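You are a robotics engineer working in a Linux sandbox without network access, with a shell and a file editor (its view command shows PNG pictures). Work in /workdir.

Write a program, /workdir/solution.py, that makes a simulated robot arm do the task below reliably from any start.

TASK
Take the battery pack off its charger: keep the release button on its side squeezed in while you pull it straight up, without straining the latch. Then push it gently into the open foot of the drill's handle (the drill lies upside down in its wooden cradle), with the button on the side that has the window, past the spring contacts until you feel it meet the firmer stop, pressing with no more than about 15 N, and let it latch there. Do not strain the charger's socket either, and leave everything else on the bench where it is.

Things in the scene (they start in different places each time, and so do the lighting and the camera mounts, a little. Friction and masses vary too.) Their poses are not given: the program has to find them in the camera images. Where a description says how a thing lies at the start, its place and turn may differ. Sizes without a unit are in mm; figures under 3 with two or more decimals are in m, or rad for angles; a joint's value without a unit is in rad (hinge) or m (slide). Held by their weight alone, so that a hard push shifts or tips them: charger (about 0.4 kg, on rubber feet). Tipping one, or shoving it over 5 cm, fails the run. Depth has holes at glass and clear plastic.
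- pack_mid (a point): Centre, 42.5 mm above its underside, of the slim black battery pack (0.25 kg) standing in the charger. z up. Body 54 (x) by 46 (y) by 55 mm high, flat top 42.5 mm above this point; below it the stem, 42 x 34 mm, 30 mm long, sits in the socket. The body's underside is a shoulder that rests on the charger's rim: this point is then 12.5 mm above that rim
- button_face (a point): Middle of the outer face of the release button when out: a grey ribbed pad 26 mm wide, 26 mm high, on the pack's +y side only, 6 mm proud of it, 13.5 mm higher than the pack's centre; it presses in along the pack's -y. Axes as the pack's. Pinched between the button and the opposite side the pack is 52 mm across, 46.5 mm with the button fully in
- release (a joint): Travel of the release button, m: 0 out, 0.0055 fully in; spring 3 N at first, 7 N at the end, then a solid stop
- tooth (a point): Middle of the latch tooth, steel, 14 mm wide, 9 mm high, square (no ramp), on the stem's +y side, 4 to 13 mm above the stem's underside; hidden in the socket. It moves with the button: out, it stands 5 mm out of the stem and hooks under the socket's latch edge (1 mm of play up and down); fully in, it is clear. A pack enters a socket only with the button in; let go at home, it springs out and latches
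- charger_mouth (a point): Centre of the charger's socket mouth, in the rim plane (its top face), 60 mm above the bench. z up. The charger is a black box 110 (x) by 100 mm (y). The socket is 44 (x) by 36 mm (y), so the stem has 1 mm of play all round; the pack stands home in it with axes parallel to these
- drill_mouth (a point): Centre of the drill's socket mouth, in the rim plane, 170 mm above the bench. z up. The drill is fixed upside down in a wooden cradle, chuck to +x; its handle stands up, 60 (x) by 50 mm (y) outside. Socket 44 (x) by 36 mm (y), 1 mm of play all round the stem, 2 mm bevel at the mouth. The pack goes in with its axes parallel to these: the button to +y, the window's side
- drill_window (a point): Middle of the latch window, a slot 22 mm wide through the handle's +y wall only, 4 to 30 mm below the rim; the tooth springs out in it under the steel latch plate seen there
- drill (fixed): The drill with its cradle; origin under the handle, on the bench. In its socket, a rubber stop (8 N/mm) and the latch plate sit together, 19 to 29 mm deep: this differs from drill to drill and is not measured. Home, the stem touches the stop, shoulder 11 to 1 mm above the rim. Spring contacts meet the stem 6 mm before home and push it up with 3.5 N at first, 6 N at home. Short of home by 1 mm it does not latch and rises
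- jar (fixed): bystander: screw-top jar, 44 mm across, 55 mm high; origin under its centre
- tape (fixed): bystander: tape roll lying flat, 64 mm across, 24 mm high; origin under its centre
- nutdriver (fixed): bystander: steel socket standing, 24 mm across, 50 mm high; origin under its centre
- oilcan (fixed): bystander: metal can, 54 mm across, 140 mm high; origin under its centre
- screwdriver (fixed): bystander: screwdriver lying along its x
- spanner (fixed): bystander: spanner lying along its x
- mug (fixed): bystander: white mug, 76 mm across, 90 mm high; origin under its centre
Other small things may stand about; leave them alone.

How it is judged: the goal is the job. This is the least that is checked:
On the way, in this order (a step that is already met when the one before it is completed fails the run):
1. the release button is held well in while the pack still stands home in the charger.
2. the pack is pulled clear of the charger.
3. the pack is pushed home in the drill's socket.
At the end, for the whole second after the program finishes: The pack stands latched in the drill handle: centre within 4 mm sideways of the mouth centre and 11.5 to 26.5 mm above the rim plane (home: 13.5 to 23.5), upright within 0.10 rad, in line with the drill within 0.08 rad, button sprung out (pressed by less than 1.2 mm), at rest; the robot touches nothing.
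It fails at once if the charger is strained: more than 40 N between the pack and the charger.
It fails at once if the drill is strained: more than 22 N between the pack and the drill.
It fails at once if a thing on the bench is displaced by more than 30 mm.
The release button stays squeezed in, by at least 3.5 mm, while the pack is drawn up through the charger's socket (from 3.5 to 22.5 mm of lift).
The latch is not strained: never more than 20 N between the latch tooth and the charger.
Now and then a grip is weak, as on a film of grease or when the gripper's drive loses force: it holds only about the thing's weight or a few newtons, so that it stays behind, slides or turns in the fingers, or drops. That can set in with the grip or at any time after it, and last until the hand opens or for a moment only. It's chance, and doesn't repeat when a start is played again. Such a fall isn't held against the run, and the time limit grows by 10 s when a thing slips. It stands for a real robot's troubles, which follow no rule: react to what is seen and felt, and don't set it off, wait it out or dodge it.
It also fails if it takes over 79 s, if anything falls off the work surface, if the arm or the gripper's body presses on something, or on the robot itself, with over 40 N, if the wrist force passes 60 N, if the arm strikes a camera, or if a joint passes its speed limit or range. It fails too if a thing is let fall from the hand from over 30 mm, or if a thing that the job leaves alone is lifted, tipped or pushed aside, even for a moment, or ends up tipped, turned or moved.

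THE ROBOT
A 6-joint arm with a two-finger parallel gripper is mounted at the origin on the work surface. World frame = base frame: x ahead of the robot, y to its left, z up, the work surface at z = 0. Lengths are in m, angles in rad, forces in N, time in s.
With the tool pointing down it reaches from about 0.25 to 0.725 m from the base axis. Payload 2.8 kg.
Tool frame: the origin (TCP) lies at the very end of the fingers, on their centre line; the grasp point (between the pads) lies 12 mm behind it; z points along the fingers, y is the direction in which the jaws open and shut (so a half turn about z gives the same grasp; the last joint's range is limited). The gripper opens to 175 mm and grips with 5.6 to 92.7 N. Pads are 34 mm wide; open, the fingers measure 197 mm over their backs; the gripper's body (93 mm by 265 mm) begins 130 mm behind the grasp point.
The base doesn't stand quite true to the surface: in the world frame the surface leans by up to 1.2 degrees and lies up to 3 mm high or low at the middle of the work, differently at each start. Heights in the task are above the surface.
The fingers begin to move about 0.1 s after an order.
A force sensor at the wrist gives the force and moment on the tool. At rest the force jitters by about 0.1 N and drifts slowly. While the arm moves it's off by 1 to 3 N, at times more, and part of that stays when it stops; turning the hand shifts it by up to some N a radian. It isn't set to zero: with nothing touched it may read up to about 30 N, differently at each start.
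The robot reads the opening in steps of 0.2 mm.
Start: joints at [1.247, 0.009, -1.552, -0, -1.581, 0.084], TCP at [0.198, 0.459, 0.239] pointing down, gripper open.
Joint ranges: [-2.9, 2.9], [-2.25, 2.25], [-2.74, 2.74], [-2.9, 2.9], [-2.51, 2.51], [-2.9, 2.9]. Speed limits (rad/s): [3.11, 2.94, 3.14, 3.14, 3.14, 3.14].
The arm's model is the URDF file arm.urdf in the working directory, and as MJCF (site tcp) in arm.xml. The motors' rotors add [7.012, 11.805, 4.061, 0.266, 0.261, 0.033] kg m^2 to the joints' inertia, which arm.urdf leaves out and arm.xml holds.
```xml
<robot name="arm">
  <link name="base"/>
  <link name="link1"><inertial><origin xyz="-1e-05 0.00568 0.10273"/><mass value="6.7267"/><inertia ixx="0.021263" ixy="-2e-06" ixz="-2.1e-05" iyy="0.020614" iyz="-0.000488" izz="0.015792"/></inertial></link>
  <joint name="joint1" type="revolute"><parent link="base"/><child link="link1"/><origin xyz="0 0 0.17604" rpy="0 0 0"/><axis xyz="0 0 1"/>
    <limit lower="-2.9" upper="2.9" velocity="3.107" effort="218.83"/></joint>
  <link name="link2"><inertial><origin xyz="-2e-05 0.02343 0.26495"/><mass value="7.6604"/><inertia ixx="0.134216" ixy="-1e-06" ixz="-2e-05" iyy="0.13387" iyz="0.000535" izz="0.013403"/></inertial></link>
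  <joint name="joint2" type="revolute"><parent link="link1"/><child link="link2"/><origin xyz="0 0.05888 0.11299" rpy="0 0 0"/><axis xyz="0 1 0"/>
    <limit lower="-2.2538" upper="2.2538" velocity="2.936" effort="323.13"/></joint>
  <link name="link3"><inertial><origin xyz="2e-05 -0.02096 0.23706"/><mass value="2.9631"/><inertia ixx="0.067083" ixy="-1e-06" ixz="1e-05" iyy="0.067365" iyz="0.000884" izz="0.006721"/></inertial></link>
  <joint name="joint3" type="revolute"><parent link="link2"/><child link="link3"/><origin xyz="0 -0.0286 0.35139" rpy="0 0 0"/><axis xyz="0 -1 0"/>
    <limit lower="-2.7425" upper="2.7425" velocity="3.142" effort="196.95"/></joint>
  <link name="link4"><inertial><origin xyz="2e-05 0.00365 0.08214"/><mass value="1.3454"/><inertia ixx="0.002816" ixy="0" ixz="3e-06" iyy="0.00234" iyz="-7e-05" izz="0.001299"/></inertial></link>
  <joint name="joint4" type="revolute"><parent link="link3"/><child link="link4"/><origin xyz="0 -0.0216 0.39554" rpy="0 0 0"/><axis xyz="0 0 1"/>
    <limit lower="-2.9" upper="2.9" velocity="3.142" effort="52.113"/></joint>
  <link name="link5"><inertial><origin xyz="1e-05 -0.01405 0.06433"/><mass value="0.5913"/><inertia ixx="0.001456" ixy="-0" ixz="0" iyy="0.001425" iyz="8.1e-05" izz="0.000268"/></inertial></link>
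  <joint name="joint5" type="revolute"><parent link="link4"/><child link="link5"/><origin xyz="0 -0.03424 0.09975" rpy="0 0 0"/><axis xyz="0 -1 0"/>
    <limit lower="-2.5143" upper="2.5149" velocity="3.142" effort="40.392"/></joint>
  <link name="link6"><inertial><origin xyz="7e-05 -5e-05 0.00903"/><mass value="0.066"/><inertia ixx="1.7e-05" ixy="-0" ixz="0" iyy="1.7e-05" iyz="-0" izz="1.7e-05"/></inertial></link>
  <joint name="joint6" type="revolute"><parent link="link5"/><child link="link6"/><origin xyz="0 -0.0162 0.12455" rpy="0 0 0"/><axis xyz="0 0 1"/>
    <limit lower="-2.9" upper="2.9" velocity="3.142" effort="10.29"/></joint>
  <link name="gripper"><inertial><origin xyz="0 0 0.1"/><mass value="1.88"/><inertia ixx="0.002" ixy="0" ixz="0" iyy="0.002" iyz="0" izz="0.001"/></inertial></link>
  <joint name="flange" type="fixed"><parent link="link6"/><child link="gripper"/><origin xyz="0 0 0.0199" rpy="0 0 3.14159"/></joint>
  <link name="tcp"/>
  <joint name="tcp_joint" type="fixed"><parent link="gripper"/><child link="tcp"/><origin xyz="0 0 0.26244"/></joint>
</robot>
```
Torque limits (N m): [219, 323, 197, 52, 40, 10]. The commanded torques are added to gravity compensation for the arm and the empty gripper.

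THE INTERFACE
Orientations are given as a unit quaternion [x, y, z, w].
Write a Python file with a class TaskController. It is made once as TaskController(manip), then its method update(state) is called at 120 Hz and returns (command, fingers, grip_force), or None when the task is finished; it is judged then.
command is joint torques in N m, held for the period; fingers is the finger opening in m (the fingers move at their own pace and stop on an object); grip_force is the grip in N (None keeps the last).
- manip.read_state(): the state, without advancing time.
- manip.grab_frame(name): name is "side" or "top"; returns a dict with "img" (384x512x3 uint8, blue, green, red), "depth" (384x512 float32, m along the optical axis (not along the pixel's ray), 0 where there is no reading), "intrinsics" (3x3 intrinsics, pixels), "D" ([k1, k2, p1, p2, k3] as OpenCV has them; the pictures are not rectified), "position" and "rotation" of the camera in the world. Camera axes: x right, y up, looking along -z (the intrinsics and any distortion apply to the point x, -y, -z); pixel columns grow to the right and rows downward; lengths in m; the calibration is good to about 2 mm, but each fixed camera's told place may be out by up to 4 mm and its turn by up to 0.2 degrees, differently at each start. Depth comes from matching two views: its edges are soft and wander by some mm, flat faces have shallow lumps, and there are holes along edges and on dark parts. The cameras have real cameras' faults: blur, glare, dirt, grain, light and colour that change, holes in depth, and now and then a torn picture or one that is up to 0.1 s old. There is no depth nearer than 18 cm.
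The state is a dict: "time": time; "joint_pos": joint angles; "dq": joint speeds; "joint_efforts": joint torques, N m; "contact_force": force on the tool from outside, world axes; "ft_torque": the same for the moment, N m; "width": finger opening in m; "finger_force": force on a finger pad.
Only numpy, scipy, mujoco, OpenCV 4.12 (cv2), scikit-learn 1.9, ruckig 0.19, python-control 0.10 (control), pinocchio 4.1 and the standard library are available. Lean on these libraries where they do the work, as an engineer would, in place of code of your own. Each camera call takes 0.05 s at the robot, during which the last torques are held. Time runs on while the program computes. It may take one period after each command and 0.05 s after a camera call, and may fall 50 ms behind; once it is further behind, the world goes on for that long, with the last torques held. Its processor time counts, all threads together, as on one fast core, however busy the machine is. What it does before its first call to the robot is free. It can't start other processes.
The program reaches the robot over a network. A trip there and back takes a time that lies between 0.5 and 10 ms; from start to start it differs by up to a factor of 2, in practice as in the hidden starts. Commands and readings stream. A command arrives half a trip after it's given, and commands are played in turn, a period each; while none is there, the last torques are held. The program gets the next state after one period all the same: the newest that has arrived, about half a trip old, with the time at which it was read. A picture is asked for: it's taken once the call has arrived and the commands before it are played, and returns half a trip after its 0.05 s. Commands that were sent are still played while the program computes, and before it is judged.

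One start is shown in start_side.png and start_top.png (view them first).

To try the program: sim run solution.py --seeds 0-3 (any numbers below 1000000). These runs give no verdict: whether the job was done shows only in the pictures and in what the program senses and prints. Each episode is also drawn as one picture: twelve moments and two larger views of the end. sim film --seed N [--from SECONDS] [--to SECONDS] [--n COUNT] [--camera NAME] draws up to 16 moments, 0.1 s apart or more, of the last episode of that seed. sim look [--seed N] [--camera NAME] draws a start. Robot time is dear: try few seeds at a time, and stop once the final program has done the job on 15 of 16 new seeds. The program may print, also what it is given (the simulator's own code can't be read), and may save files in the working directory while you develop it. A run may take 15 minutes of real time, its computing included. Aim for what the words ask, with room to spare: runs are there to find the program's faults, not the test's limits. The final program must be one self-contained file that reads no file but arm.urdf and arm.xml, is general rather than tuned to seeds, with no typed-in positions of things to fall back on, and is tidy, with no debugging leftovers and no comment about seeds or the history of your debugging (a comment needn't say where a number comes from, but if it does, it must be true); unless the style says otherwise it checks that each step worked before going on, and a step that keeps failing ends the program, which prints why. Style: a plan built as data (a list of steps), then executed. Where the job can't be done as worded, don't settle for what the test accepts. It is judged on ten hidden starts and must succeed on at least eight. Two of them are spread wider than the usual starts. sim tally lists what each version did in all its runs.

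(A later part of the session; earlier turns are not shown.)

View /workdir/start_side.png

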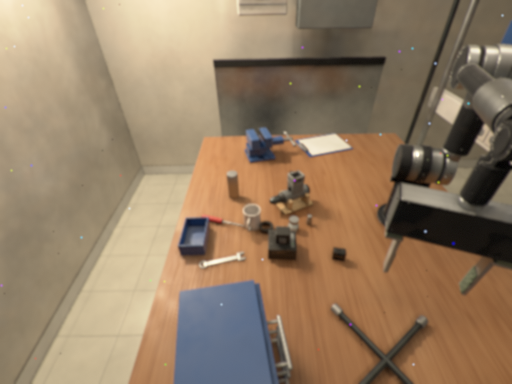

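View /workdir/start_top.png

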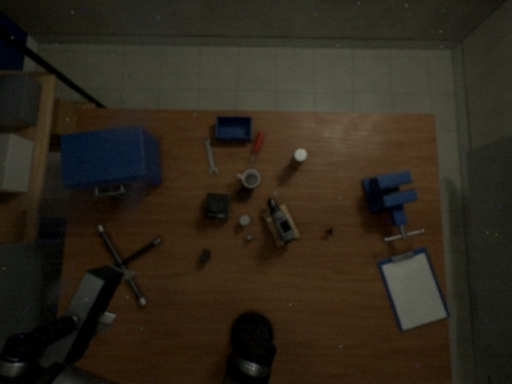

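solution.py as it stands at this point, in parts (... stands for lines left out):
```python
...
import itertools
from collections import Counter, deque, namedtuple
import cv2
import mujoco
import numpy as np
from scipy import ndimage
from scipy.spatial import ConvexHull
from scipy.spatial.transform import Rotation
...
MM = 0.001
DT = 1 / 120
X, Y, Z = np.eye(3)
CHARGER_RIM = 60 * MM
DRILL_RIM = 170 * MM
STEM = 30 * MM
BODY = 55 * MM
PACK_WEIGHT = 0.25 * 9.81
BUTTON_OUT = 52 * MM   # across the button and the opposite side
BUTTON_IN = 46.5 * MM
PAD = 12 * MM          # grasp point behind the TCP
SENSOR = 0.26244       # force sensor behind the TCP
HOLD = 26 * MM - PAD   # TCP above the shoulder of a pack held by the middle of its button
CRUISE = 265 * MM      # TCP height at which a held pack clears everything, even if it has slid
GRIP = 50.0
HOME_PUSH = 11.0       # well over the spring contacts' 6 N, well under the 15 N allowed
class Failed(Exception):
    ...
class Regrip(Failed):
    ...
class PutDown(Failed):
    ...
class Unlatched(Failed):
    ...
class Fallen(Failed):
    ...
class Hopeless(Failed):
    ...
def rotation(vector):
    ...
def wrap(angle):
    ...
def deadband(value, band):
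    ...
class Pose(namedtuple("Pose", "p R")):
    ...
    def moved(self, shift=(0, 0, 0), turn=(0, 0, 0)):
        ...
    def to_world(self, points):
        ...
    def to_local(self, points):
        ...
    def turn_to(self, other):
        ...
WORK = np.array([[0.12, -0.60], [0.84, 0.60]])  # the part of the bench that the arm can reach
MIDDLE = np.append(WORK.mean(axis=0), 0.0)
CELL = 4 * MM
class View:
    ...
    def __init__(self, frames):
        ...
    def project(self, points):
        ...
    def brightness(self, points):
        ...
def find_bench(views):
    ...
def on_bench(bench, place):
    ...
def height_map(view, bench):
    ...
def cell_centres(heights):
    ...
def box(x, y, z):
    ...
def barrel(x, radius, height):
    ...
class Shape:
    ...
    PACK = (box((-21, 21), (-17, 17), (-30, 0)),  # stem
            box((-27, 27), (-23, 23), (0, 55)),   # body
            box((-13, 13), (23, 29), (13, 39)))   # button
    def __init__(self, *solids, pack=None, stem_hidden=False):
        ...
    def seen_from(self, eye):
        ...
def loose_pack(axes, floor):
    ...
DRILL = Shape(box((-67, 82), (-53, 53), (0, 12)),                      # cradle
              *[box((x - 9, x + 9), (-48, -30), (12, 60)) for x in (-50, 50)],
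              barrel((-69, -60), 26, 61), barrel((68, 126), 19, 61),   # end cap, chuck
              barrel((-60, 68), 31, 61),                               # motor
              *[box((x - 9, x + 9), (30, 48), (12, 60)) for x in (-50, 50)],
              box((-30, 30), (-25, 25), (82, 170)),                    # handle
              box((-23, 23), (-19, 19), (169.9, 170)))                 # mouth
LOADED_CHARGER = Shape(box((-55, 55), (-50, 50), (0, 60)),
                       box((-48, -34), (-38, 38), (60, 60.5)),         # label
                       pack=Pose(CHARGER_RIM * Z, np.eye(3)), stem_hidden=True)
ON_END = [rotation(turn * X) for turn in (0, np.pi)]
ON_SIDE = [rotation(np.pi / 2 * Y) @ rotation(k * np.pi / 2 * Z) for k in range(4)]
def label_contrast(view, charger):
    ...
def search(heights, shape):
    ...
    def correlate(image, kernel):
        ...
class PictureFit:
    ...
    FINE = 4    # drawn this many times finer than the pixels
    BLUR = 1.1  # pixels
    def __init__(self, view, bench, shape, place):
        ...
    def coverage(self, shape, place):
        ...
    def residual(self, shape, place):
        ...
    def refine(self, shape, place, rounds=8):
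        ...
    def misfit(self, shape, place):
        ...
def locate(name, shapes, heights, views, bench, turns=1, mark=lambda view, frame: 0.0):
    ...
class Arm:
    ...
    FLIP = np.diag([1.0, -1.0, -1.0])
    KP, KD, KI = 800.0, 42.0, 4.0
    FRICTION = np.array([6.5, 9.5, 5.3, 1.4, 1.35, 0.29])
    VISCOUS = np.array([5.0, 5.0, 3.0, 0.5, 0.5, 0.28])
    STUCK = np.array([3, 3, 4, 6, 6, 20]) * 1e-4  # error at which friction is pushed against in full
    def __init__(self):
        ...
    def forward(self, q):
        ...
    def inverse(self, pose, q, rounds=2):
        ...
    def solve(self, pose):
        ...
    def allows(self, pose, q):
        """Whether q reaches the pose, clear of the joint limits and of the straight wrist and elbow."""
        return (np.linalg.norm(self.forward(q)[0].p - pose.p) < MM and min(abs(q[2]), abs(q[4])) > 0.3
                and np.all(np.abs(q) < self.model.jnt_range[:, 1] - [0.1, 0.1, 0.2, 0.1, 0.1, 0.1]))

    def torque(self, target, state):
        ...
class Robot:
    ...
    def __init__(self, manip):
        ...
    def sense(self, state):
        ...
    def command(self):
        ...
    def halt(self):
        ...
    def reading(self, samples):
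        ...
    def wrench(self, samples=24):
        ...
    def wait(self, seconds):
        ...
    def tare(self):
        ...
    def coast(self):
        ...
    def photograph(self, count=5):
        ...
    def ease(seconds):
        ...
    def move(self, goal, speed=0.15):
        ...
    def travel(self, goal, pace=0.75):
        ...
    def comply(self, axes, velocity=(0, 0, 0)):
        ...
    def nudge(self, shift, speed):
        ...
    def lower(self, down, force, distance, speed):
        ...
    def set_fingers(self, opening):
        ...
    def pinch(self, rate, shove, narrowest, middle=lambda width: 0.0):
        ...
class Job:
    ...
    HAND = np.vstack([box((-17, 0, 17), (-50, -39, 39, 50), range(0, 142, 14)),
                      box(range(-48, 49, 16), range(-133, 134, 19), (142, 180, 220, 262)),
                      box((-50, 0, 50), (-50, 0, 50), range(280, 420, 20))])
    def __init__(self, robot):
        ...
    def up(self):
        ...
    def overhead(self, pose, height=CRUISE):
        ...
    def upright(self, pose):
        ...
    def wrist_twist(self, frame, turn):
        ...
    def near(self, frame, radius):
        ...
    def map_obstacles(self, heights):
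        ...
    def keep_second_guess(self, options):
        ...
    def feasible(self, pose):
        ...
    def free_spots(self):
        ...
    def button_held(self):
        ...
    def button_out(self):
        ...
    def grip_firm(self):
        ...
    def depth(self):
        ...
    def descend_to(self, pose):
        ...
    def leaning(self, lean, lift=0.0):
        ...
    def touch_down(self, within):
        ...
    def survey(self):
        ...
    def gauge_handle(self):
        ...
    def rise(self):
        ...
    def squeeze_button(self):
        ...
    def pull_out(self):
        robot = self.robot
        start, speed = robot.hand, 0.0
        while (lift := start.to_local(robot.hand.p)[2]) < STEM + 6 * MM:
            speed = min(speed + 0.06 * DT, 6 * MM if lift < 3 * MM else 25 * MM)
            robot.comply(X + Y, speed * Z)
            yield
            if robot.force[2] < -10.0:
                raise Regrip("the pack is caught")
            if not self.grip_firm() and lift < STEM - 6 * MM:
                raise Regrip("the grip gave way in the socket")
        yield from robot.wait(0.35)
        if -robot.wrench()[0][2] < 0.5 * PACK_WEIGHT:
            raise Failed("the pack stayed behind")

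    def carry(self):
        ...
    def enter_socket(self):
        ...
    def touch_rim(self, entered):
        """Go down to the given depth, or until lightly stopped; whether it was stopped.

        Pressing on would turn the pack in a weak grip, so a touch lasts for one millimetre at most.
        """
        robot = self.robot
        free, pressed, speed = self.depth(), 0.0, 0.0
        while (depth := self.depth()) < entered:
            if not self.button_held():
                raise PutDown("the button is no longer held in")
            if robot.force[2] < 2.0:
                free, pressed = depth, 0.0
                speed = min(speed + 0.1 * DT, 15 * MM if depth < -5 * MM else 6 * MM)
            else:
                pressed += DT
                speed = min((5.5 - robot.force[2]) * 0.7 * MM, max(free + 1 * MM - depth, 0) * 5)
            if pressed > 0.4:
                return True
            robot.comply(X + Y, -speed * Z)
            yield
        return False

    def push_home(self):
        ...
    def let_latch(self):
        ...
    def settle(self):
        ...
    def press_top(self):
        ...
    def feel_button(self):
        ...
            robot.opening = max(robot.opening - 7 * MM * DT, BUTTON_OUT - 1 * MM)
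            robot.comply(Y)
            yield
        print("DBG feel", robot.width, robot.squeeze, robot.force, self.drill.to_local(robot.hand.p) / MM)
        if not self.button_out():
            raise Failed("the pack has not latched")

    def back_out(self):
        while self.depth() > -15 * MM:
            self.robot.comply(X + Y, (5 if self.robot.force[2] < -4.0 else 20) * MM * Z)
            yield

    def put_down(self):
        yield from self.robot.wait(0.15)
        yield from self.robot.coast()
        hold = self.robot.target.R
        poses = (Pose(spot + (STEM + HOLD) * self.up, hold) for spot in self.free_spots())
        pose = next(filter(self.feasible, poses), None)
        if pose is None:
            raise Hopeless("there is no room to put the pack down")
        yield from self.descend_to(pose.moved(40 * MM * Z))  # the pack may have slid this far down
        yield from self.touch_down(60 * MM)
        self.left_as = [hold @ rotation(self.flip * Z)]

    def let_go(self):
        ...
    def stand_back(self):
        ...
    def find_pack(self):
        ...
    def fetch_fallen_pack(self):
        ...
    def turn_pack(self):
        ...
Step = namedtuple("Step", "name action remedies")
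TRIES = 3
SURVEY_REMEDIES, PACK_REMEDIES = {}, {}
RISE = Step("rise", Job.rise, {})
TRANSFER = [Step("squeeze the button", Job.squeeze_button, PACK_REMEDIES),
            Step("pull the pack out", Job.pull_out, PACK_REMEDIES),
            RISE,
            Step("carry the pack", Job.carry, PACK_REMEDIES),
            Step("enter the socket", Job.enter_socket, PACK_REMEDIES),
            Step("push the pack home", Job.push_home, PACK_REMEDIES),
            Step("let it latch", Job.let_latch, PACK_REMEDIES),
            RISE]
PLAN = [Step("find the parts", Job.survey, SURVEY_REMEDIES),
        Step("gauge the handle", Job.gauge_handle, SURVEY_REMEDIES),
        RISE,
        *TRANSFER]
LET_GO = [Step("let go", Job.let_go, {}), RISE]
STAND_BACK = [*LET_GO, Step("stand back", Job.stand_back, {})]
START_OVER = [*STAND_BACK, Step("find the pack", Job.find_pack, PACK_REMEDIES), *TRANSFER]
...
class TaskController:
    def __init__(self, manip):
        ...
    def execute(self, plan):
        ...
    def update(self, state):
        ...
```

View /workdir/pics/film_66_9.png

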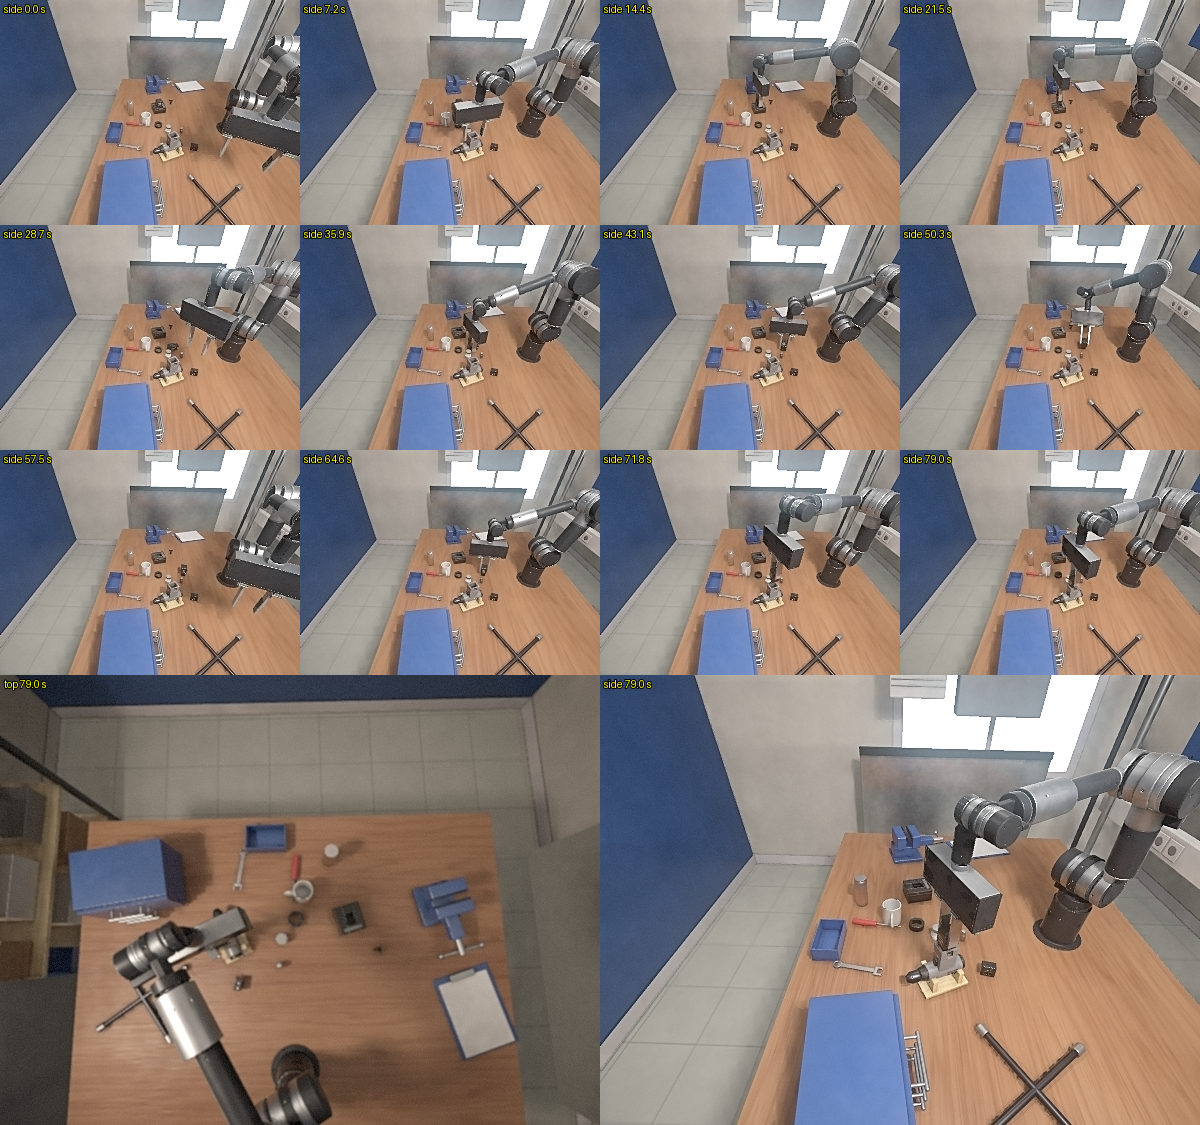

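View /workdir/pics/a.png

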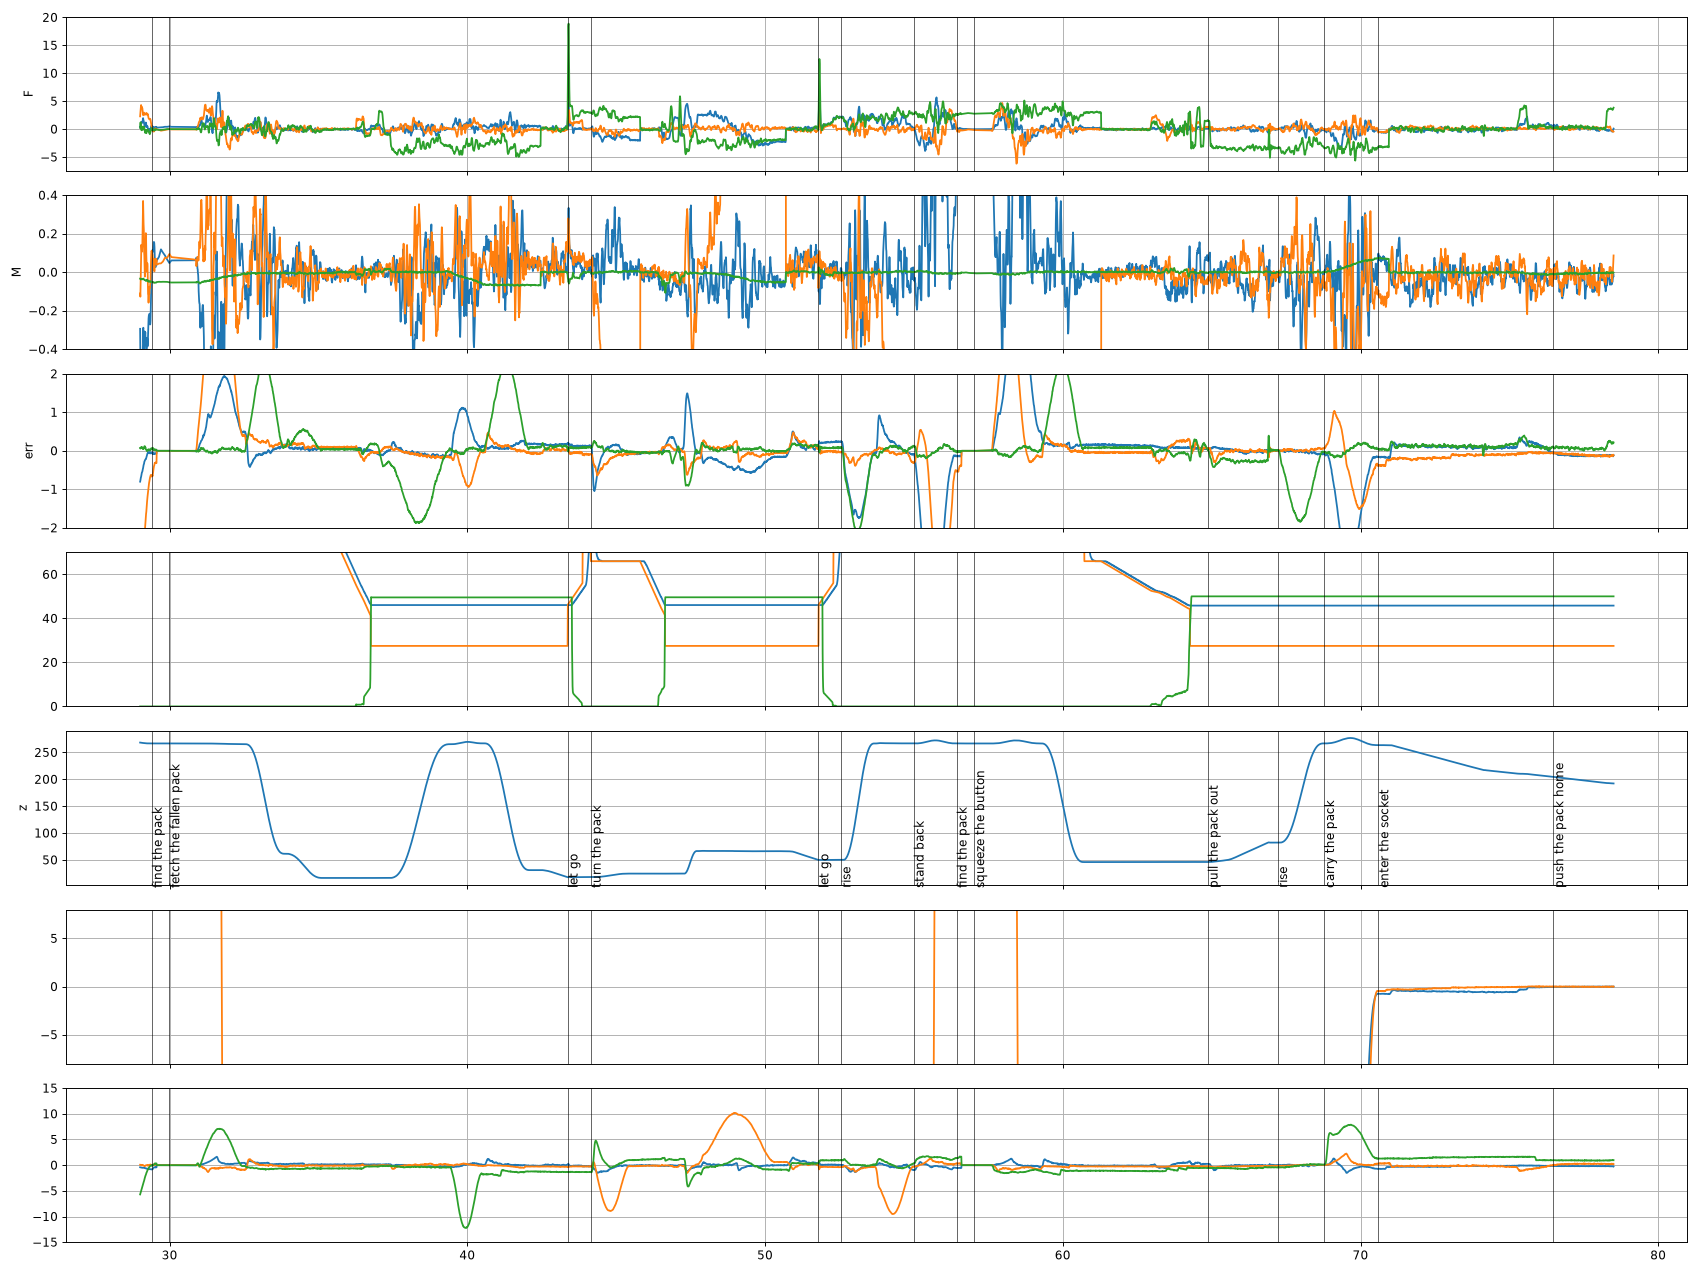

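```bash
cd /workdir; cp solution.py dev/sol_dbg.py; python - <<'E'
import re
s=open('solution.py').read()
def rep(a,b):
    global s
    assert s.count(a)==1,(a,s.count(a))
    s=s.replace(a,b)
s=re.sub(r' *print\("DBG.*\n','',s)
a=s.index("    def back_out"); b=s.index("    def put_down")
s=s[:a]+'''    def back_out(self):
        robot = self.robot
        for _ in robot.wait(6):
            if self.depth() < -15 * MM:
                return
            robot.comply(X + Y, np.clip((12.0 + robot.force[2]) * 1.5 * MM, 0, 20 * MM) * Z)
            yield
        raise Hopeless("the pack is stuck in the socket")

'''+s[b:]
rep('raise Failed("the pack stayed behind")','raise Regrip("the pack stayed behind")')
rep("15 * MM if depth < -5 * MM","12 * MM if depth < -5 * MM")
rep("min(abs(q[2]), abs(q[4])) > 0.3","min(abs(q[2]), abs(q[4])) > 0.2")
open('solution.py','w').write(s)
E
cat > dev/kin.py <<'E'
import sys; sys.path.insert(0,'.')
from solution import *
rng=np.random.default_rng(0);q0=np.array([1.247,0.009,-1.552,0,-1.581,0.084]);lim=np.array([3.11,2.94,3.14,3.14,3.14,3.14])
worst=0;zmin=1;fails=0
for n in range(60):
    r=Robot(None);st=dict(joint_pos=q0,dq=np.zeros(6),width=.1,finger_force=0,contact_force=np.zeros(3),ft_torque=np.zeros(3));r.sense(st)
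    j=Job(r);j.bench=Pose(np.zeros(3),np.eye(3));sg=rng.choice([-1,1])
    def part(s):
        R=rng.choice([.3,.5,.735]);a=s*rng.uniform(.1,.85);return on_bench(j.bench,(R*np.cos(a),R*np.sin(a),rng.uniform(-1.2,1.2)))
    d,c=part(sg),part(-sg)
    sq=min((0,np.pi),key=lambda t:j.wrist_twist(d,t));ac=min((sq+np.pi/2,sq-np.pi/2),key=lambda t:j.wrist_twist(d,t))
    fl=min((0,np.pi),key=lambda t:max(j.wrist_twist(p,t) for p in(c,d)))
    hold=c.moved(.074*Z,fl*Z)
    seq=[('t',lambda:r.travel(d.moved(.235*Z,ac*Z))),('m',lambda:r.move(d.moved(.15*Z,ac*Z),.12)),('m',lambda:r.move(d.moved(.15*Z,sq*Z),.12)),('m',j.rise),('t',lambda:r.travel(j.overhead(hold))),('m',lambda:r.move(hold)),('m',j.rise),('c',lambda:r.travel(d.moved(CRUISE*Z,fl*Z),.55))]
    try:
      for k,g in seq:
        for _ in g():
            q=r.arm.inverse(r.target,r.arm.q);v=np.max(abs(q-r.arm.q)/DT/lim);r.arm.q=q;worst=max(worst,v)
            assert np.all(abs(q)<r.arm.model.jnt_range[:,1]-.03),(q,k)
            if k!='m':zmin=min(zmin,r.target.p[2])
    except (Failed,AssertionError) as e: fails+=1;print(e,d.p,c.p)
print(worst,zmin,fails)
E
python dev/kin.py; cat solution.py
```

```text
0.7169045694735481 0.2349999999999995 0
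"""Move a latched battery pack from its charger into a drill's handle.

The cameras find both parts to a few millimetres; the fingers then gauge the drill's handle, and every
contact is made under force control. PLAN, at the end, lists the steps and what to do when one fails.
"""
import itertools
from collections import Counter, deque, namedtuple

import cv2
import mujoco
import numpy as np
from scipy import ndimage
from scipy.spatial import ConvexHull
from scipy.spatial.transform import Rotation

cv2.setNumThreads(1)

MM = 0.001
DT = 1 / 120
X, Y, Z = np.eye(3)

CHARGER_RIM = 60 * MM
DRILL_RIM = 170 * MM
STEM = 30 * MM
BODY = 55 * MM
PACK_WEIGHT = 0.25 * 9.81
BUTTON_OUT = 52 * MM   # across the button and the opposite side
BUTTON_IN = 46.5 * MM
PAD = 12 * MM          # grasp point behind the TCP
SENSOR = 0.26244       # force sensor behind the TCP
HOLD = 26 * MM - PAD   # TCP above the shoulder of a pack held by the middle of its button
CRUISE = 265 * MM      # TCP height at which a held pack clears everything, even if it has slid
GRIP = 50.0
HOME_PUSH = 11.0       # well over the spring contacts' 6 N, well under the 15 N allowed


class Failed(Exception):
    """A step did not do what it was for."""


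class Regrip(Failed):
    """The grip is poor, and the pack has not left the place where it stood."""


class PutDown(Failed):
    """The grip is poor, and only the fingers hold the pack."""


class Unlatched(Failed):
    """The pack is in the drill's socket, but not latched."""


class Fallen(Failed):
    """The pack has been found, but not upright."""


class Hopeless(Failed):
    """There is no remedy."""


def rotation(vector):
    return Rotation.from_rotvec(vector).as_matrix()


def wrap(angle):
    return (angle + np.pi) % (2 * np.pi) - np.pi


def deadband(value, band):
    return value - np.clip(value, -band, band)


class Pose(namedtuple("Pose", "p R")):
    """A frame in the world."""

    def moved(self, shift=(0, 0, 0), turn=(0, 0, 0)):
        """This frame shifted along, then turned about, its own axes."""
        return Pose(self.p + self.R @ shift, self.R @ rotation(turn))

    def to_world(self, points):
        return points @ self.R.T + self.p

    def to_local(self, points):
        return (points - self.p) @ self.R

    def turn_to(self, other):
        return Rotation.from_matrix(self.R.T @ other.R).as_rotvec()


# ---------------------------------------------------------------- vision

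WORK = np.array([[0.12, -0.60], [0.84, 0.60]])  # the part of the bench that the arm can reach
MIDDLE = np.append(WORK.mean(axis=0), 0.0)
CELL = 4 * MM


class View:
    """One camera's picture and point cloud, each the median of several frames."""

    def __init__(self, frames):
        first = frames[0]
        self.K = np.asarray(first["intrinsics"], float)
        self.D = np.asarray(first["D"], float)
        self.camera = Pose(np.asarray(first["position"], float),
                           Rotation.from_quat(first["rotation"]).as_matrix() * [1, -1, -1])
        self.image = np.median([f["img"] for f in frames], axis=0)

        depths = np.sort([f["depth"] for f in frames], axis=0)
        middle = np.minimum(((depths == 0).sum(axis=0) + len(frames)) // 2, len(frames) - 1)
        depth = np.take_along_axis(depths, middle[None], 0)[0]
        rows, cols = np.nonzero(depth)
        rays = cv2.undistortPoints(np.c_[cols, rows].astype(np.float32)[:, None], self.K, self.D)[:, 0]
        points = self.camera.to_world(np.c_[rays, np.ones(len(rays))] * depth[rows, cols, None])
        points = points[np.all((points > [*WORK[0], -0.06]) & (points < [*WORK[1], 0.3]), axis=1)]

        design = np.c_[points[:, :2] - MIDDLE[:2], np.ones(len(points))]
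        flat = np.abs(points[:, 2]) < 0.04
        for band in (0.02, 0.01, 0.006, 0.006):
            plane = np.linalg.lstsq(design[flat], points[flat, 2], rcond=None)[0]
            flat = np.abs(design @ plane - points[:, 2]) < band
        self.normal = np.append(-plane[:2], 1.0)
        # Depth has a scale error: scale it so that the bench passes through the middle of the work.
        eye = self.camera.p
        self.points = eye + (points - eye) * eye[2] / (eye[2] - plane[2])

    def project(self, points):
        return cv2.projectPoints(self.camera.to_local(points), np.zeros(3), np.zeros(3), self.K, self.D)[0][:, 0]

    def brightness(self, points):
        """The log of the picture's brightness at points in the world."""
        return np.log(5 + ndimage.map_coordinates(self.image.mean(axis=2), self.project(points).T[::-1], order=1))


def find_bench(views):
    """The world frame, leant so that its z = 0 plane is the work surface."""
    lean = Rotation.align_vectors([sum(view.normal for view in views)], [Z])[0].as_matrix()
    return Pose(MIDDLE - lean @ MIDDLE, lean)


def on_bench(bench, place):
    """The frame of a thing at place = (x, y, yaw) on the bench."""
    return bench.moved((place[0], place[1], 0), place[2] * Z)


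def height_map(view, bench):
    """Height above the bench on a grid; NaN where nothing was seen."""
    points = bench.to_local(view.points)
    size = np.round((WORK[1] - WORK[0]) / CELL).astype(int)
    cells = np.clip(((points[:, :2] - WORK[0]) / CELL).astype(int), 0, size - 1)
    heights = np.full(size, -1, np.float32)
    np.maximum.at(heights, tuple(cells.T), points[:, 2])
    heights = np.where(heights < -0.5, cv2.dilate(heights, np.ones((2, 2))), heights)
    return np.where(heights < -0.5, np.nan, heights)


def cell_centres(heights):
    return WORK[0] + (np.moveaxis(np.indices(heights.shape), 0, -1) + 0.5) * CELL


def box(x, y, z):
    return np.array(list(itertools.product(x, y, z))) * MM


def barrel(x, radius, height):
    angles = np.arange(12) * np.pi / 6
    return np.array([[end, radius * np.cos(a), height + radius * np.sin(a)] for end in x for a in angles]) * MM


class Shape:
    """A thing as convex solids, listed from back to front, and perhaps the pack at a pose in the thing's frame."""
    PACK = (box((-21, 21), (-17, 17), (-30, 0)),  # stem
            box((-27, 27), (-23, 23), (0, 55)),   # body
            box((-13, 13), (23, 29), (13, 39)))   # button

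    def __init__(self, *solids, pack=None, stem_hidden=False):
        self.pack, self.listed = pack, len(solids)
        self.solids = list(solids) + ([pack.to_world(solid) for solid in self.PACK[stem_hidden:]] if pack else [])
        self.faces = [[(plane[:3], solid[np.abs(solid @ plane[:3] + plane[3]) < 1e-6])
                       for plane in np.unique(ConvexHull(solid).equations.round(7) + 0.0, axis=0)]
                      for solid in self.solids]

    def seen_from(self, eye):
        """The corners of each face that looks toward the eye, from back to front."""
        pack = sorted(range(self.listed, len(self.solids)),
                      key=lambda k: -np.linalg.norm(self.solids[k].mean(axis=0) - eye))
        return [face for k in [*range(self.listed), *pack] for normal, face in self.faces[k]
                if normal @ (eye - face[0]) > 0]


def loose_pack(axes, floor):
    """The pack with the given axes, resting at the height of the floor with its middle over the origin."""
    lowest = (np.vstack(Shape.PACK) @ axes[2]).min()
    return Shape(pack=Pose((STEM - BODY) / 2 * axes[:, 2] * (X + Y) + (floor - lowest) * Z, axes))


DRILL = Shape(box((-67, 82), (-53, 53), (0, 12)),                      # cradle
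              *[box((x - 9, x + 9), (-48, -30), (12, 60)) for x in (-50, 50)],
              barrel((-69, -60), 26, 61), barrel((68, 126), 19, 61),   # end cap, chuck
              barrel((-60, 68), 31, 61),                               # motor
              *[box((x - 9, x + 9), (30, 48), (12, 60)) for x in (-50, 50)],
              box((-30, 30), (-25, 25), (82, 170)),                    # handle
              box((-23, 23), (-19, 19), (169.9, 170)))                 # mouth
LOADED_CHARGER = Shape(box((-55, 55), (-50, 50), (0, 60)),
                       box((-48, -34), (-38, 38), (60, 60.5)),         # label
                       pack=Pose(CHARGER_RIM * Z, np.eye(3)), stem_hidden=True)
ON_END = [rotation(turn * X) for turn in (0, np.pi)]
ON_SIDE = [rotation(np.pi / 2 * Y) @ rotation(k * np.pi / 2 * Z) for k in range(4)]


def label_contrast(view, charger):
    """How much the charger's label outshines the black on both sides of it; it shows which way the button faces."""
    outer, label, inner = (view.brightness(charger.to_world(box((x,), range(-32, 33, 4), (60,))))
                           for x in (-52, -41, -30))
    return np.median(label - np.maximum(outer, inner))


def search(heights, shape):
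    """The place (x, y, yaw) at which the shape best explains the height map, and the rms misfit."""
    def correlate(image, kernel):
        return cv2.filter2D(image, -1, kernel, borderType=cv2.BORDER_CONSTANT)

    grid = np.stack(np.meshgrid(*[np.arange(-38, 39) * CELL] * 2, indexing="ij"), -1)
    seen = np.isfinite(heights).astype(np.float32)
    heights = np.nan_to_num(heights)
    best_cost, best_place = np.inf, None
    for yaw in np.arange(-np.pi, np.pi, np.pi / 12):
        local = grid @ rotation(yaw * Z)[:2, :2]
        template, mask = np.zeros((2,) + grid.shape[:2], np.float32)
        for corners in shape.solids:
            low, high = corners.min(axis=0), corners.max(axis=0)
            outside = np.maximum(low[:2] - local, local - high[:2]).max(axis=-1)
            template[outside < 0] = np.maximum(template[outside < 0], high[2])
            mask[outside < 16 * MM] = 1
        template = cv2.GaussianBlur(template, (0, 0), 1.5)
        unseen_cost = (30 * MM) ** 2
        cost = unseen_cost + (correlate(heights ** 2, mask) - 2 * correlate(heights, template * mask)
                              + correlate(seen, (template ** 2 - unseen_cost) * mask)) / mask.sum()
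        cell = np.unravel_index(cost.argmin(), cost.shape)
        if cost[cell] < best_cost:
            best_cost, best_place = cost[cell], np.append(WORK[0] + np.add(cell, 0.5) * CELL, yaw)
    return best_place, np.sqrt(max(best_cost, 0))


class PictureFit:
    """Compares a picture with a blurred drawing of a shape whose faces take whatever colours fit best."""
    FINE = 4    # drawn this many times finer than the pixels
    BLUR = 1.1  # pixels

    def __init__(self, view, bench, shape, place):
        self.view, self.bench = view, bench
        outline = view.project(on_bench(bench, place).to_world(np.vstack(shape.solids)))
        self.offset = np.maximum(outline.min(axis=0).astype(int) - 7, 0)
        end = outline.max(axis=0).astype(int) + 8
        patch = view.image[self.offset[1]:end[1], self.offset[0]:end[0]]
        self.size = patch.shape[:2]
        rows, cols = np.indices(np.multiply(self.size, self.FINE)) // self.FINE
        self.pixel = rows * self.size[1] + cols
        inside = np.zeros(self.size, np.uint8)
        cv2.fillConvexPoly(inside, cv2.convexHull(np.round(outline - self.offset).astype(np.int32)), 1)
        self.used = cv2.dilate(inside, np.ones((9, 9))) > 0
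        self.colours = patch[self.used]
        # The bench behind is a smooth blend between 5 x 5 colours.
        spots = np.argwhere(self.used) * 4 / self.size
        self.backdrop = np.prod(np.maximum(1 - np.abs(spots[:, None] - np.argwhere(np.ones((5, 5)))), 0), axis=-1)

    def coverage(self, shape, place):
        """The share of each pixel taken by the backdrop and by each face."""
        frame = on_bench(self.bench, place)
        faces = shape.seen_from(frame.to_local(self.view.camera.p))
        pixels = (self.view.project(frame.to_world(np.vstack(faces))) - self.offset + 0.5) * self.FINE - 0.5
        labels = np.zeros(self.pixel.shape, np.uint8)
        outlines = np.split(np.round(pixels * 16).astype(np.int32), np.cumsum([len(face) for face in faces])[:-1])
        for label, outline in enumerate(outlines, 1):
            cv2.fillConvexPoly(labels, cv2.convexHull(outline), label, shift=4)
        count = len(faces) + 1
        cover = np.bincount((self.pixel * count + labels).ravel(), minlength=self.used.size * count)
        cover = cover.reshape(self.size + (count,)).astype(np.float32) / self.FINE ** 2
        return cv2.GaussianBlur(cover, (0, 0), self.BLUR)[self.used]

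    def residual(self, shape, place):
        cover = self.coverage(shape, place)
        design = np.hstack([cover[:, 1:], cover[:, :1] * self.backdrop])
        paint = np.linalg.solve(design.T @ design + 1e-3 * np.eye(design.shape[1]), design.T @ self.colours)
        return self.colours - design @ paint

    def refine(self, shape, place, rounds=8):
        """Robust Gauss-Newton, with steps large enough to show in the drawing."""
        steps = np.diag([1 * MM, 1 * MM, 0.02])
        for _ in range(rounds):
            error = self.residual(shape, place)
            whiten = np.linalg.cholesky(np.linalg.inv(np.cov(error.T) + 2 * np.eye(3)))
            weight = 1 / np.sqrt(1 + ((error @ whiten) ** 2).sum(axis=1, keepdims=True) / 4)
            slopes = [(self.residual(shape, place + step) - self.residual(shape, place - step)) / 2 for step in steps]
            design = np.transpose([(slope @ whiten * weight).ravel() for slope in slopes])
            move = np.linalg.lstsq(design, -(error @ whiten * weight).ravel(), rcond=None)[0]
            place = place + steps @ np.clip(move, -4, 4)
            if np.abs(move).max() < 0.1:
                break
        return place

    def misfit(self, shape, place):
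        return np.log(np.mean(self.residual(shape, place) ** 2))


def locate(name, shapes, heights, views, bench, turns=1, mark=lambda view, frame: 0.0):
    """The frames that a thing may have, each with its shape, likeliest first.

    Depth finds the thing. The pictures settle its place and rank its shapes and turns, helped by a mark on top.
    """
    place, misfit = search(heights, shapes[0])
    if misfit > 40 * MM:
        raise Failed(f"no {name} in sight")
    top, side = views
    place = PictureFit(top, bench, shapes[0], place).refine(shapes[0], place)
    fits = [PictureFit(view, bench, shapes[0], place) for view in views]
    across = np.cross(Z, bench.to_local(side.camera.p) - place * (X + Y))
    across /= np.linalg.norm(across)
    options = []
    for shape, k in itertools.product(shapes, range(turns)):
        above, aside = places = [fit.refine(shape, place + 2 * np.pi * k / turns * Z, 5) for fit in fits]
        score = mark(top, on_bench(bench, above)) - 0.15 * sum(fit.misfit(shape, p) for fit, p in zip(fits, places))
        # The nearer side camera counts for more, but only across its line of sight, and only if it roughly agrees.
        gap = (aside - above) @ across
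        options.append((score, on_bench(bench, above + (0.65 * gap * across if abs(gap) < 15 * MM else 0)), shape))
    return [option[1:] for option in sorted(options, key=lambda option: -option[0])]


# ---------------------------------------------------------------- arm
< truncated lines 330-694 >
...UTTON_OUT + gap)
            yield from robot.pinch(8 * MM, 2.5, BUTTON_IN - 4 * MM,
                                   lambda width: np.cos(self.flip) * min(width, BUTTON_OUT) / 2)
            if not BUTTON_IN < robot.width < BUTTON_OUT:
                break
            robot.opening = BUTTON_OUT + 3 * MM
            yield from robot.nudge(3 * MM * np.cos(self.flip) * Y, 8 * MM)
        self.pack = self.pack.moved(self.pack.to_local(robot.hand.p) * Y)
        if robot.width > BUTTON_OUT + 1 * MM:
            if self.second_guess is None:
                raise Failed("the fingers find no button either way")
            self.pack, self.second_guess = self.pack.moved(turn=self.second_guess * Z), None
            raise Regrip("the fingers are not on the button")
        if not self.grip_firm():
            raise Regrip("the button is not squeezed firmly in")

    def pull_out(self):
        robot = self.robot
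        start, speed = robot.hand, 0.0
        while (lift := start.to_local(robot.hand.p)[2]) < STEM + 6 * MM:
            speed = min(speed + 0.06 * DT, 6 * MM if lift < 3 * MM else 25 * MM)
            robot.comply(X + Y, speed * Z)
            yield
            if robot.force[2] < -10.0:
                raise Regrip("the pack is caught")
            if not self.grip_firm() and lift < STEM - 6 * MM:
                raise Regrip("the grip gave way in the socket")
        yield from robot.wait(0.35)
        if -robot.wrench()[0][2] < 0.5 * PACK_WEIGHT:
            raise Regrip("the pack stayed behind")

    def carry(self):
        self.button_held()
        yield from self.robot.travel(self.drill.moved(CRUISE * Z, self.flip * Z), 0.55)
        if not self.button_held():
            raise PutDown("the button is no longer held in")

    def enter_socket(self):
        """Feel for the mouth, stepping aside whenever the stem lands on the rim."""
        robot = self.robot
        yield from robot.tare()
        entered = 8 * MM  # past the bevel, short of the spring contacts
        for _ in range(6):
            if not (yield from self.touch_rim(entered)):
                return
            if self.depth() < -15 * MM:
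                raise PutDown("the pack has slid in the fingers")
            entered = min(entered, self.depth() + 8 * MM)
            # The fingers centre the pack along y, so the miss is along x. The load bears on the edge of the
            # stem that overlaps the rim, and the bevel pushes that edge inward.
            force, moment = robot.wrench()
            inward = np.sign(moment[1] + (STEM + HOLD + 40 * MM) * force[0])
            yield from robot.nudge(2 * MM * Z, 8 * MM)
            yield from robot.nudge(1.8 * MM * inward * X, 5 * MM)
        raise PutDown("the stem does not enter")

    def touch_rim(self, entered):
        """Go down to the given depth, or until lightly stopped; whether it was stopped.

        Pressing on would turn the pack in a weak grip, so a touch lasts for one millimetre at most.
        """
        robot = self.robot
        free, pressed, speed = self.depth(), 0.0, 0.0
        while (depth := self.depth()) < entered:
            if not self.button_held():
                raise PutDown("the button is no longer held in")
            if robot.force[2] < 2.0:
                free, pressed = depth, 0.0
                speed = min(speed + 0.1 * DT, 12 * MM if depth < -5 * MM else 6 * MM)
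            else:
                pressed += DT
                speed = min((5.5 - robot.force[2]) * 0.7 * MM, max(free + 1 * MM - depth, 0) * 5)
            if pressed > 0.4:
                return True
            robot.comply(X + Y, -speed * Z)
            yield
        return False

    def push_home(self):
        """Push until firmly resisted. The stop comes after 6 mm of spring; a jam is firm at once."""
        robot = self.robot
        free, pressed = self.depth(), 0.0
        for _ in robot.wait(10):
            depth, resistance = self.depth(), robot.force[2]
            if resistance < 2.0:
                free = depth
            if not self.button_held() or depth - free > 9.5 * MM or depth > 36 * MM:
                raise Unlatched("the fingers slide on the pack")
            past_spring = depth - free > 3.5 * MM
            limit = HOME_PUSH if past_spring else 8.0
            pressed = pressed + DT if resistance > limit - 0.8 else 0.0
            if pressed > 0.3:
                if past_spring:
                    return
                break
            robot.comply(X + Y, -min(7 * MM, (limit + 0.3 - resistance) * 0.8 * MM) * Z)
            yield
        raise PutDown("the pack jams in the socket")

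    def let_latch(self):
        """Ease the fingers open while they still hold the pack down. The button follows them only if it latches."""
        robot = self.robot
        robot.opening = robot.width - 1 * MM
        followed = False
        while robot.opening < BUTTON_OUT + 5 * MM:
            robot.opening += 10 * MM * DT
            followed = followed or self.button_out()
            robot.comply(Y)
            yield
        if not followed:
            raise Unlatched("the button has not sprung out")
        yield from robot.set_fingers(75 * MM)

    # ---- remedies

    def settle(self):
        """Ease the pack back down, so that letting go does not drop it."""
        robot = self.robot
        yield from robot.lower(-self.up, 2.0, self.pack.to_local(robot.hand.p)[2] - HOLD - MM, 10 * MM)

    def press_top(self):
        """Push the pack on to the stop with the fingertips."""
        robot = self.robot
        yield from robot.move(self.drill.moved((DRILL_RIM + STEM + BODY + 5 * MM) * Z, self.flip * Z))
        yield from robot.set_fingers(10 * MM)
        yield from robot.tare()
        if not (yield from robot.lower(-self.up, HOME_PUSH, 40 * MM, 12 * MM)):
            raise Failed("the pack is not in the drill")
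        self.pack = self.drill.moved((self.drill.to_local(robot.hand.p)[2] - BODY) * Z)
        yield from robot.wait(0.3)
        yield from robot.nudge(10 * MM * Z, 20 * MM)

    def feel_button(self):
        """Touch the button, too lightly to unlatch it, to learn whether it is out."""
        robot = self.robot
        yield from robot.set_fingers(70 * MM)
        yield from robot.move(self.pack.moved((0, 2 * MM, HOLD), self.flip * Z))
        yield from robot.set_fingers(BUTTON_OUT + 6 * MM)
        yield from robot.tare()
        for _ in robot.wait(1.5):
            robot.opening = max(robot.opening - 7 * MM * DT, BUTTON_OUT - 1 * MM)
            robot.comply(Y)
            yield
        if not self.button_out():
            raise Failed("the pack has not latched")

    def back_out(self):
        robot = self.robot
        for _ in robot.wait(6):
            if self.depth() < -15 * MM:
                return
            robot.comply(X + Y, np.clip((12.0 + robot.force[2]) * 1.5 * MM, 0, 20 * MM) * Z)
            yield
        raise Hopeless("the pack is stuck in the socket")

    def put_down(self):
        yield from self.robot.wait(0.15)
        yield from self.robot.coast()
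        hold = self.robot.target.R
        poses = (Pose(spot + (STEM + HOLD) * self.up, hold) for spot in self.free_spots())
        pose = next(filter(self.feasible, poses), None)
        if pose is None:
            raise Hopeless("there is no room to put the pack down")
        yield from self.descend_to(pose.moved(40 * MM * Z))  # the pack may have slid this far down
        yield from self.touch_down(60 * MM)
        self.left_as = [hold @ rotation(self.flip * Z)]

    def let_go(self):
        robot = self.robot
        robot.opening = robot.width
        for _ in robot.wait(0.5):
            robot.opening += 20 * MM * DT
            yield
        yield from robot.set_fingers(max(robot.opening, 78 * MM))

    def stand_back(self):
        yield from self.robot.travel(self.overhead(self.robot.rest), 0.85)

    def find_pack(self):
        """Look for what has risen since the survey: the pack, in a socket or loose."""
        views = yield from self.robot.photograph(4)
        left_as, self.left_as = self.left_as, []
        heights = np.nan_to_num(height_map(views[0], self.bench))
        before = np.nan_to_num(self.heights)
        before = np.where(self.near(self.charger, 70 * MM), np.minimum(before, CHARGER_RIM), before)
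        risen = (heights > cv2.dilate(before, np.ones((3, 3))) + 25 * MM) & ~self.near(self.robot.rest, 0.17)
        labels, _ = ndimage.label(ndimage.binary_opening(risen, np.ones((3, 3))))
        blob = labels == 1 + np.argmax(np.bincount(labels.ravel(), minlength=2)[1:])
        if blob.sum() < 40:
            raise Failed("the pack is nowhere in sight")
        surroundings = ndimage.binary_dilation(blob, iterations=3)
        self.map_obstacles(np.where(surroundings, before, heights))

        top = np.percentile(heights[blob], 85)
        crown = cell_centres(heights)[blob & (heights > top - 12 * MM)].mean(axis=0)
        crown = self.bench.to_world(np.append(crown, top)) + self.correction
        for socket, rim in ((self.charger, CHARGER_RIM), (self.drill, DRILL_RIM)):
            if np.linalg.norm(socket.to_local(crown)[:2]) < 12 * MM and top > rim + BODY - 7 * MM:
                self.pack = socket.moved(max(rim, top - BODY) * Z)
                return

        floor = np.percentile(before[blob], 90)
        floor = floor if floor > 10 * MM else 0.0
        # Depth shows which way a pack on its side points; one on end needs the pictures for that.
        stances, turns = (ON_END, 4) if top - floor > 70 * MM else (ON_SIDE, 1)
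        options = locate("pack", [loose_pack(axes, floor) for axes in stances], np.where(surroundings, heights, 0),
                         views, self.bench, turns)
        frame, shape = options[0]
        self.pack = Pose(frame.to_world(shape.pack.p) + self.correction, frame.R @ shape.pack.R)
        if self.pack.R[:, 2] @ self.up < 0.7:
            raise Fallen("the pack has fallen over")
        self.keep_second_guess(options)
        if left_as:
            self.pack = Pose(self.pack.p, max(left_as, key=lambda axes: np.trace(axes.T @ self.pack.R)))

    def fetch_fallen_pack(self):
        """Move a fallen pack to a place with room to turn it."""
        robot, pack = self.robot, self.pack
        rising = pack.R[:, 2] if pack.R[:, 2] @ self.up > -0.7 else pack.R[:, 0]
        middle = Pose(pack.to_world(BODY / 2 * Z) + 5 * MM * self.up,
                      np.c_[rising, np.cross(self.up, rising), self.up])
        yards = (Pose(spot + 31 * MM * self.up, self.bench.R @ rotation((np.arctan2(spot[1], spot[0]) + turn) * Z))
                 for spot in self.free_spots() for turn in np.radians([90, -90, 135, -135]))
        flips = [flip for flip in (0, np.pi) if self.feasible(middle.moved(-PAD * Z, flip * Z))]
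        for self.yard, self.flip in ((yard, flip) for yard in yards for flip in flips):
            if all(self.feasible(self.leaning(lean)) for lean in (np.pi / 4, 0, -np.pi / 4)):
                break
        else:
            raise Hopeless("there is no room to take the pack and turn it")
        robot.opening, robot.grip = 78 * MM, GRIP
        take = middle.moved(-PAD * Z, self.flip * Z)
        yield from self.descend_to(take.moved(45 * MM * Z))
        yield from robot.move(take, 0.035)
        yield from robot.pinch(30 * MM, 6.0, BUTTON_IN - 4 * MM)
        yield from self.rise()
        yield from self.descend_to(self.leaning(0, 10 * MM))
        yield from self.touch_down(25 * MM)

    def turn_pack(self):
        """Give the pack a quarter turn: take it with the hand leaning one way, set it down leaning the other."""
        robot = self.robot
        robot.opening = 66 * MM
        yield from robot.move(self.leaning(np.pi / 4))
        yield from robot.pinch(30 * MM, 6.0, BUTTON_IN - 4 * MM)
        yield from robot.move(self.leaning(np.pi / 4, 42 * MM))
        yield from robot.move(self.leaning(-np.pi / 4, 42 * MM))
        yield from self.touch_down(55 * MM)
        self.left_as = [self.yard.R @ rotation(k * np.pi / 2 * Z) for k in range(4)]


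# ---------------------------------------------------------------- the plan

# A step's remedies map each kind of failure to the steps that then take the place of the rest of the plan.
Step = namedtuple("Step", "name action remedies")
TRIES = 3
SURVEY_REMEDIES, PACK_REMEDIES = {}, {}

RISE = Step("rise", Job.rise, {})
TRANSFER = [Step("squeeze the button", Job.squeeze_button, PACK_REMEDIES),
            Step("pull the pack out", Job.pull_out, PACK_REMEDIES),
            RISE,
            Step("carry the pack", Job.carry, PACK_REMEDIES),
            Step("enter the socket", Job.enter_socket, PACK_REMEDIES),
            Step("push the pack home", Job.push_home, PACK_REMEDIES),
            Step("let it latch", Job.let_latch, PACK_REMEDIES),
            RISE]
PLAN = [Step("find the parts", Job.survey, SURVEY_REMEDIES),
        Step("gauge the handle", Job.gauge_handle, SURVEY_REMEDIES),
        RISE,
        *TRANSFER]

LET_GO = [Step("let go", Job.let_go, {}), RISE]
STAND_BACK = [*LET_GO, Step("stand back", Job.stand_back, {})]
START_OVER = [*STAND_BACK, Step("find the pack", Job.find_pack, PACK_REMEDIES), *TRANSFER]

SURVEY_REMEDIES[Failed] = [*STAND_BACK, *PLAN]
PACK_REMEDIES.update({
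    Failed: START_OVER,
    Regrip: [Step("settle the pack", Job.settle, {}), *LET_GO, *TRANSFER],
    PutDown: [Step("back out", Job.back_out, {}), RISE,
              Step("put the pack down", Job.put_down, PACK_REMEDIES), *START_OVER],
    Fallen: [Step("fetch the fallen pack", Job.fetch_fallen_pack, PACK_REMEDIES), Step("let go", Job.let_go, {}),
             Step("turn the pack", Job.turn_pack, PACK_REMEDIES), *START_OVER],
    Unlatched: [*LET_GO, Step("press the pack home", Job.press_top, PACK_REMEDIES),
                Step("feel the button", Job.feel_button, PACK_REMEDIES), *LET_GO]})


class TaskController:
    def __init__(self, manip):
        self.robot = Robot(manip)
        self.job = Job(self.robot)
        self.running = self.execute(PLAN)

    def execute(self, plan):
        steps, failures = deque(plan), Counter()
        while steps:
            self.step = step = steps.popleft()
            try:
                yield from step.action(self.job)
            except Failed as failure:
                failures[step.name] += 1
                remedy = step.remedies.get(type(failure))
                if remedy is None or failures[step.name] >= TRIES:
                    print(f"Giving up at '{step.name}': {failure}.")
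                    return
                print(f"'{step.name}' failed: {failure}. Next: '{remedy[0].name}'.")
                steps = deque(remedy)
        print("The pack is latched in the drill.")

    def update(self, state):
        self.robot.sense(state)
        try:
            next(self.running)
        except StopIteration:
            return None
        return self.robot.command()
```

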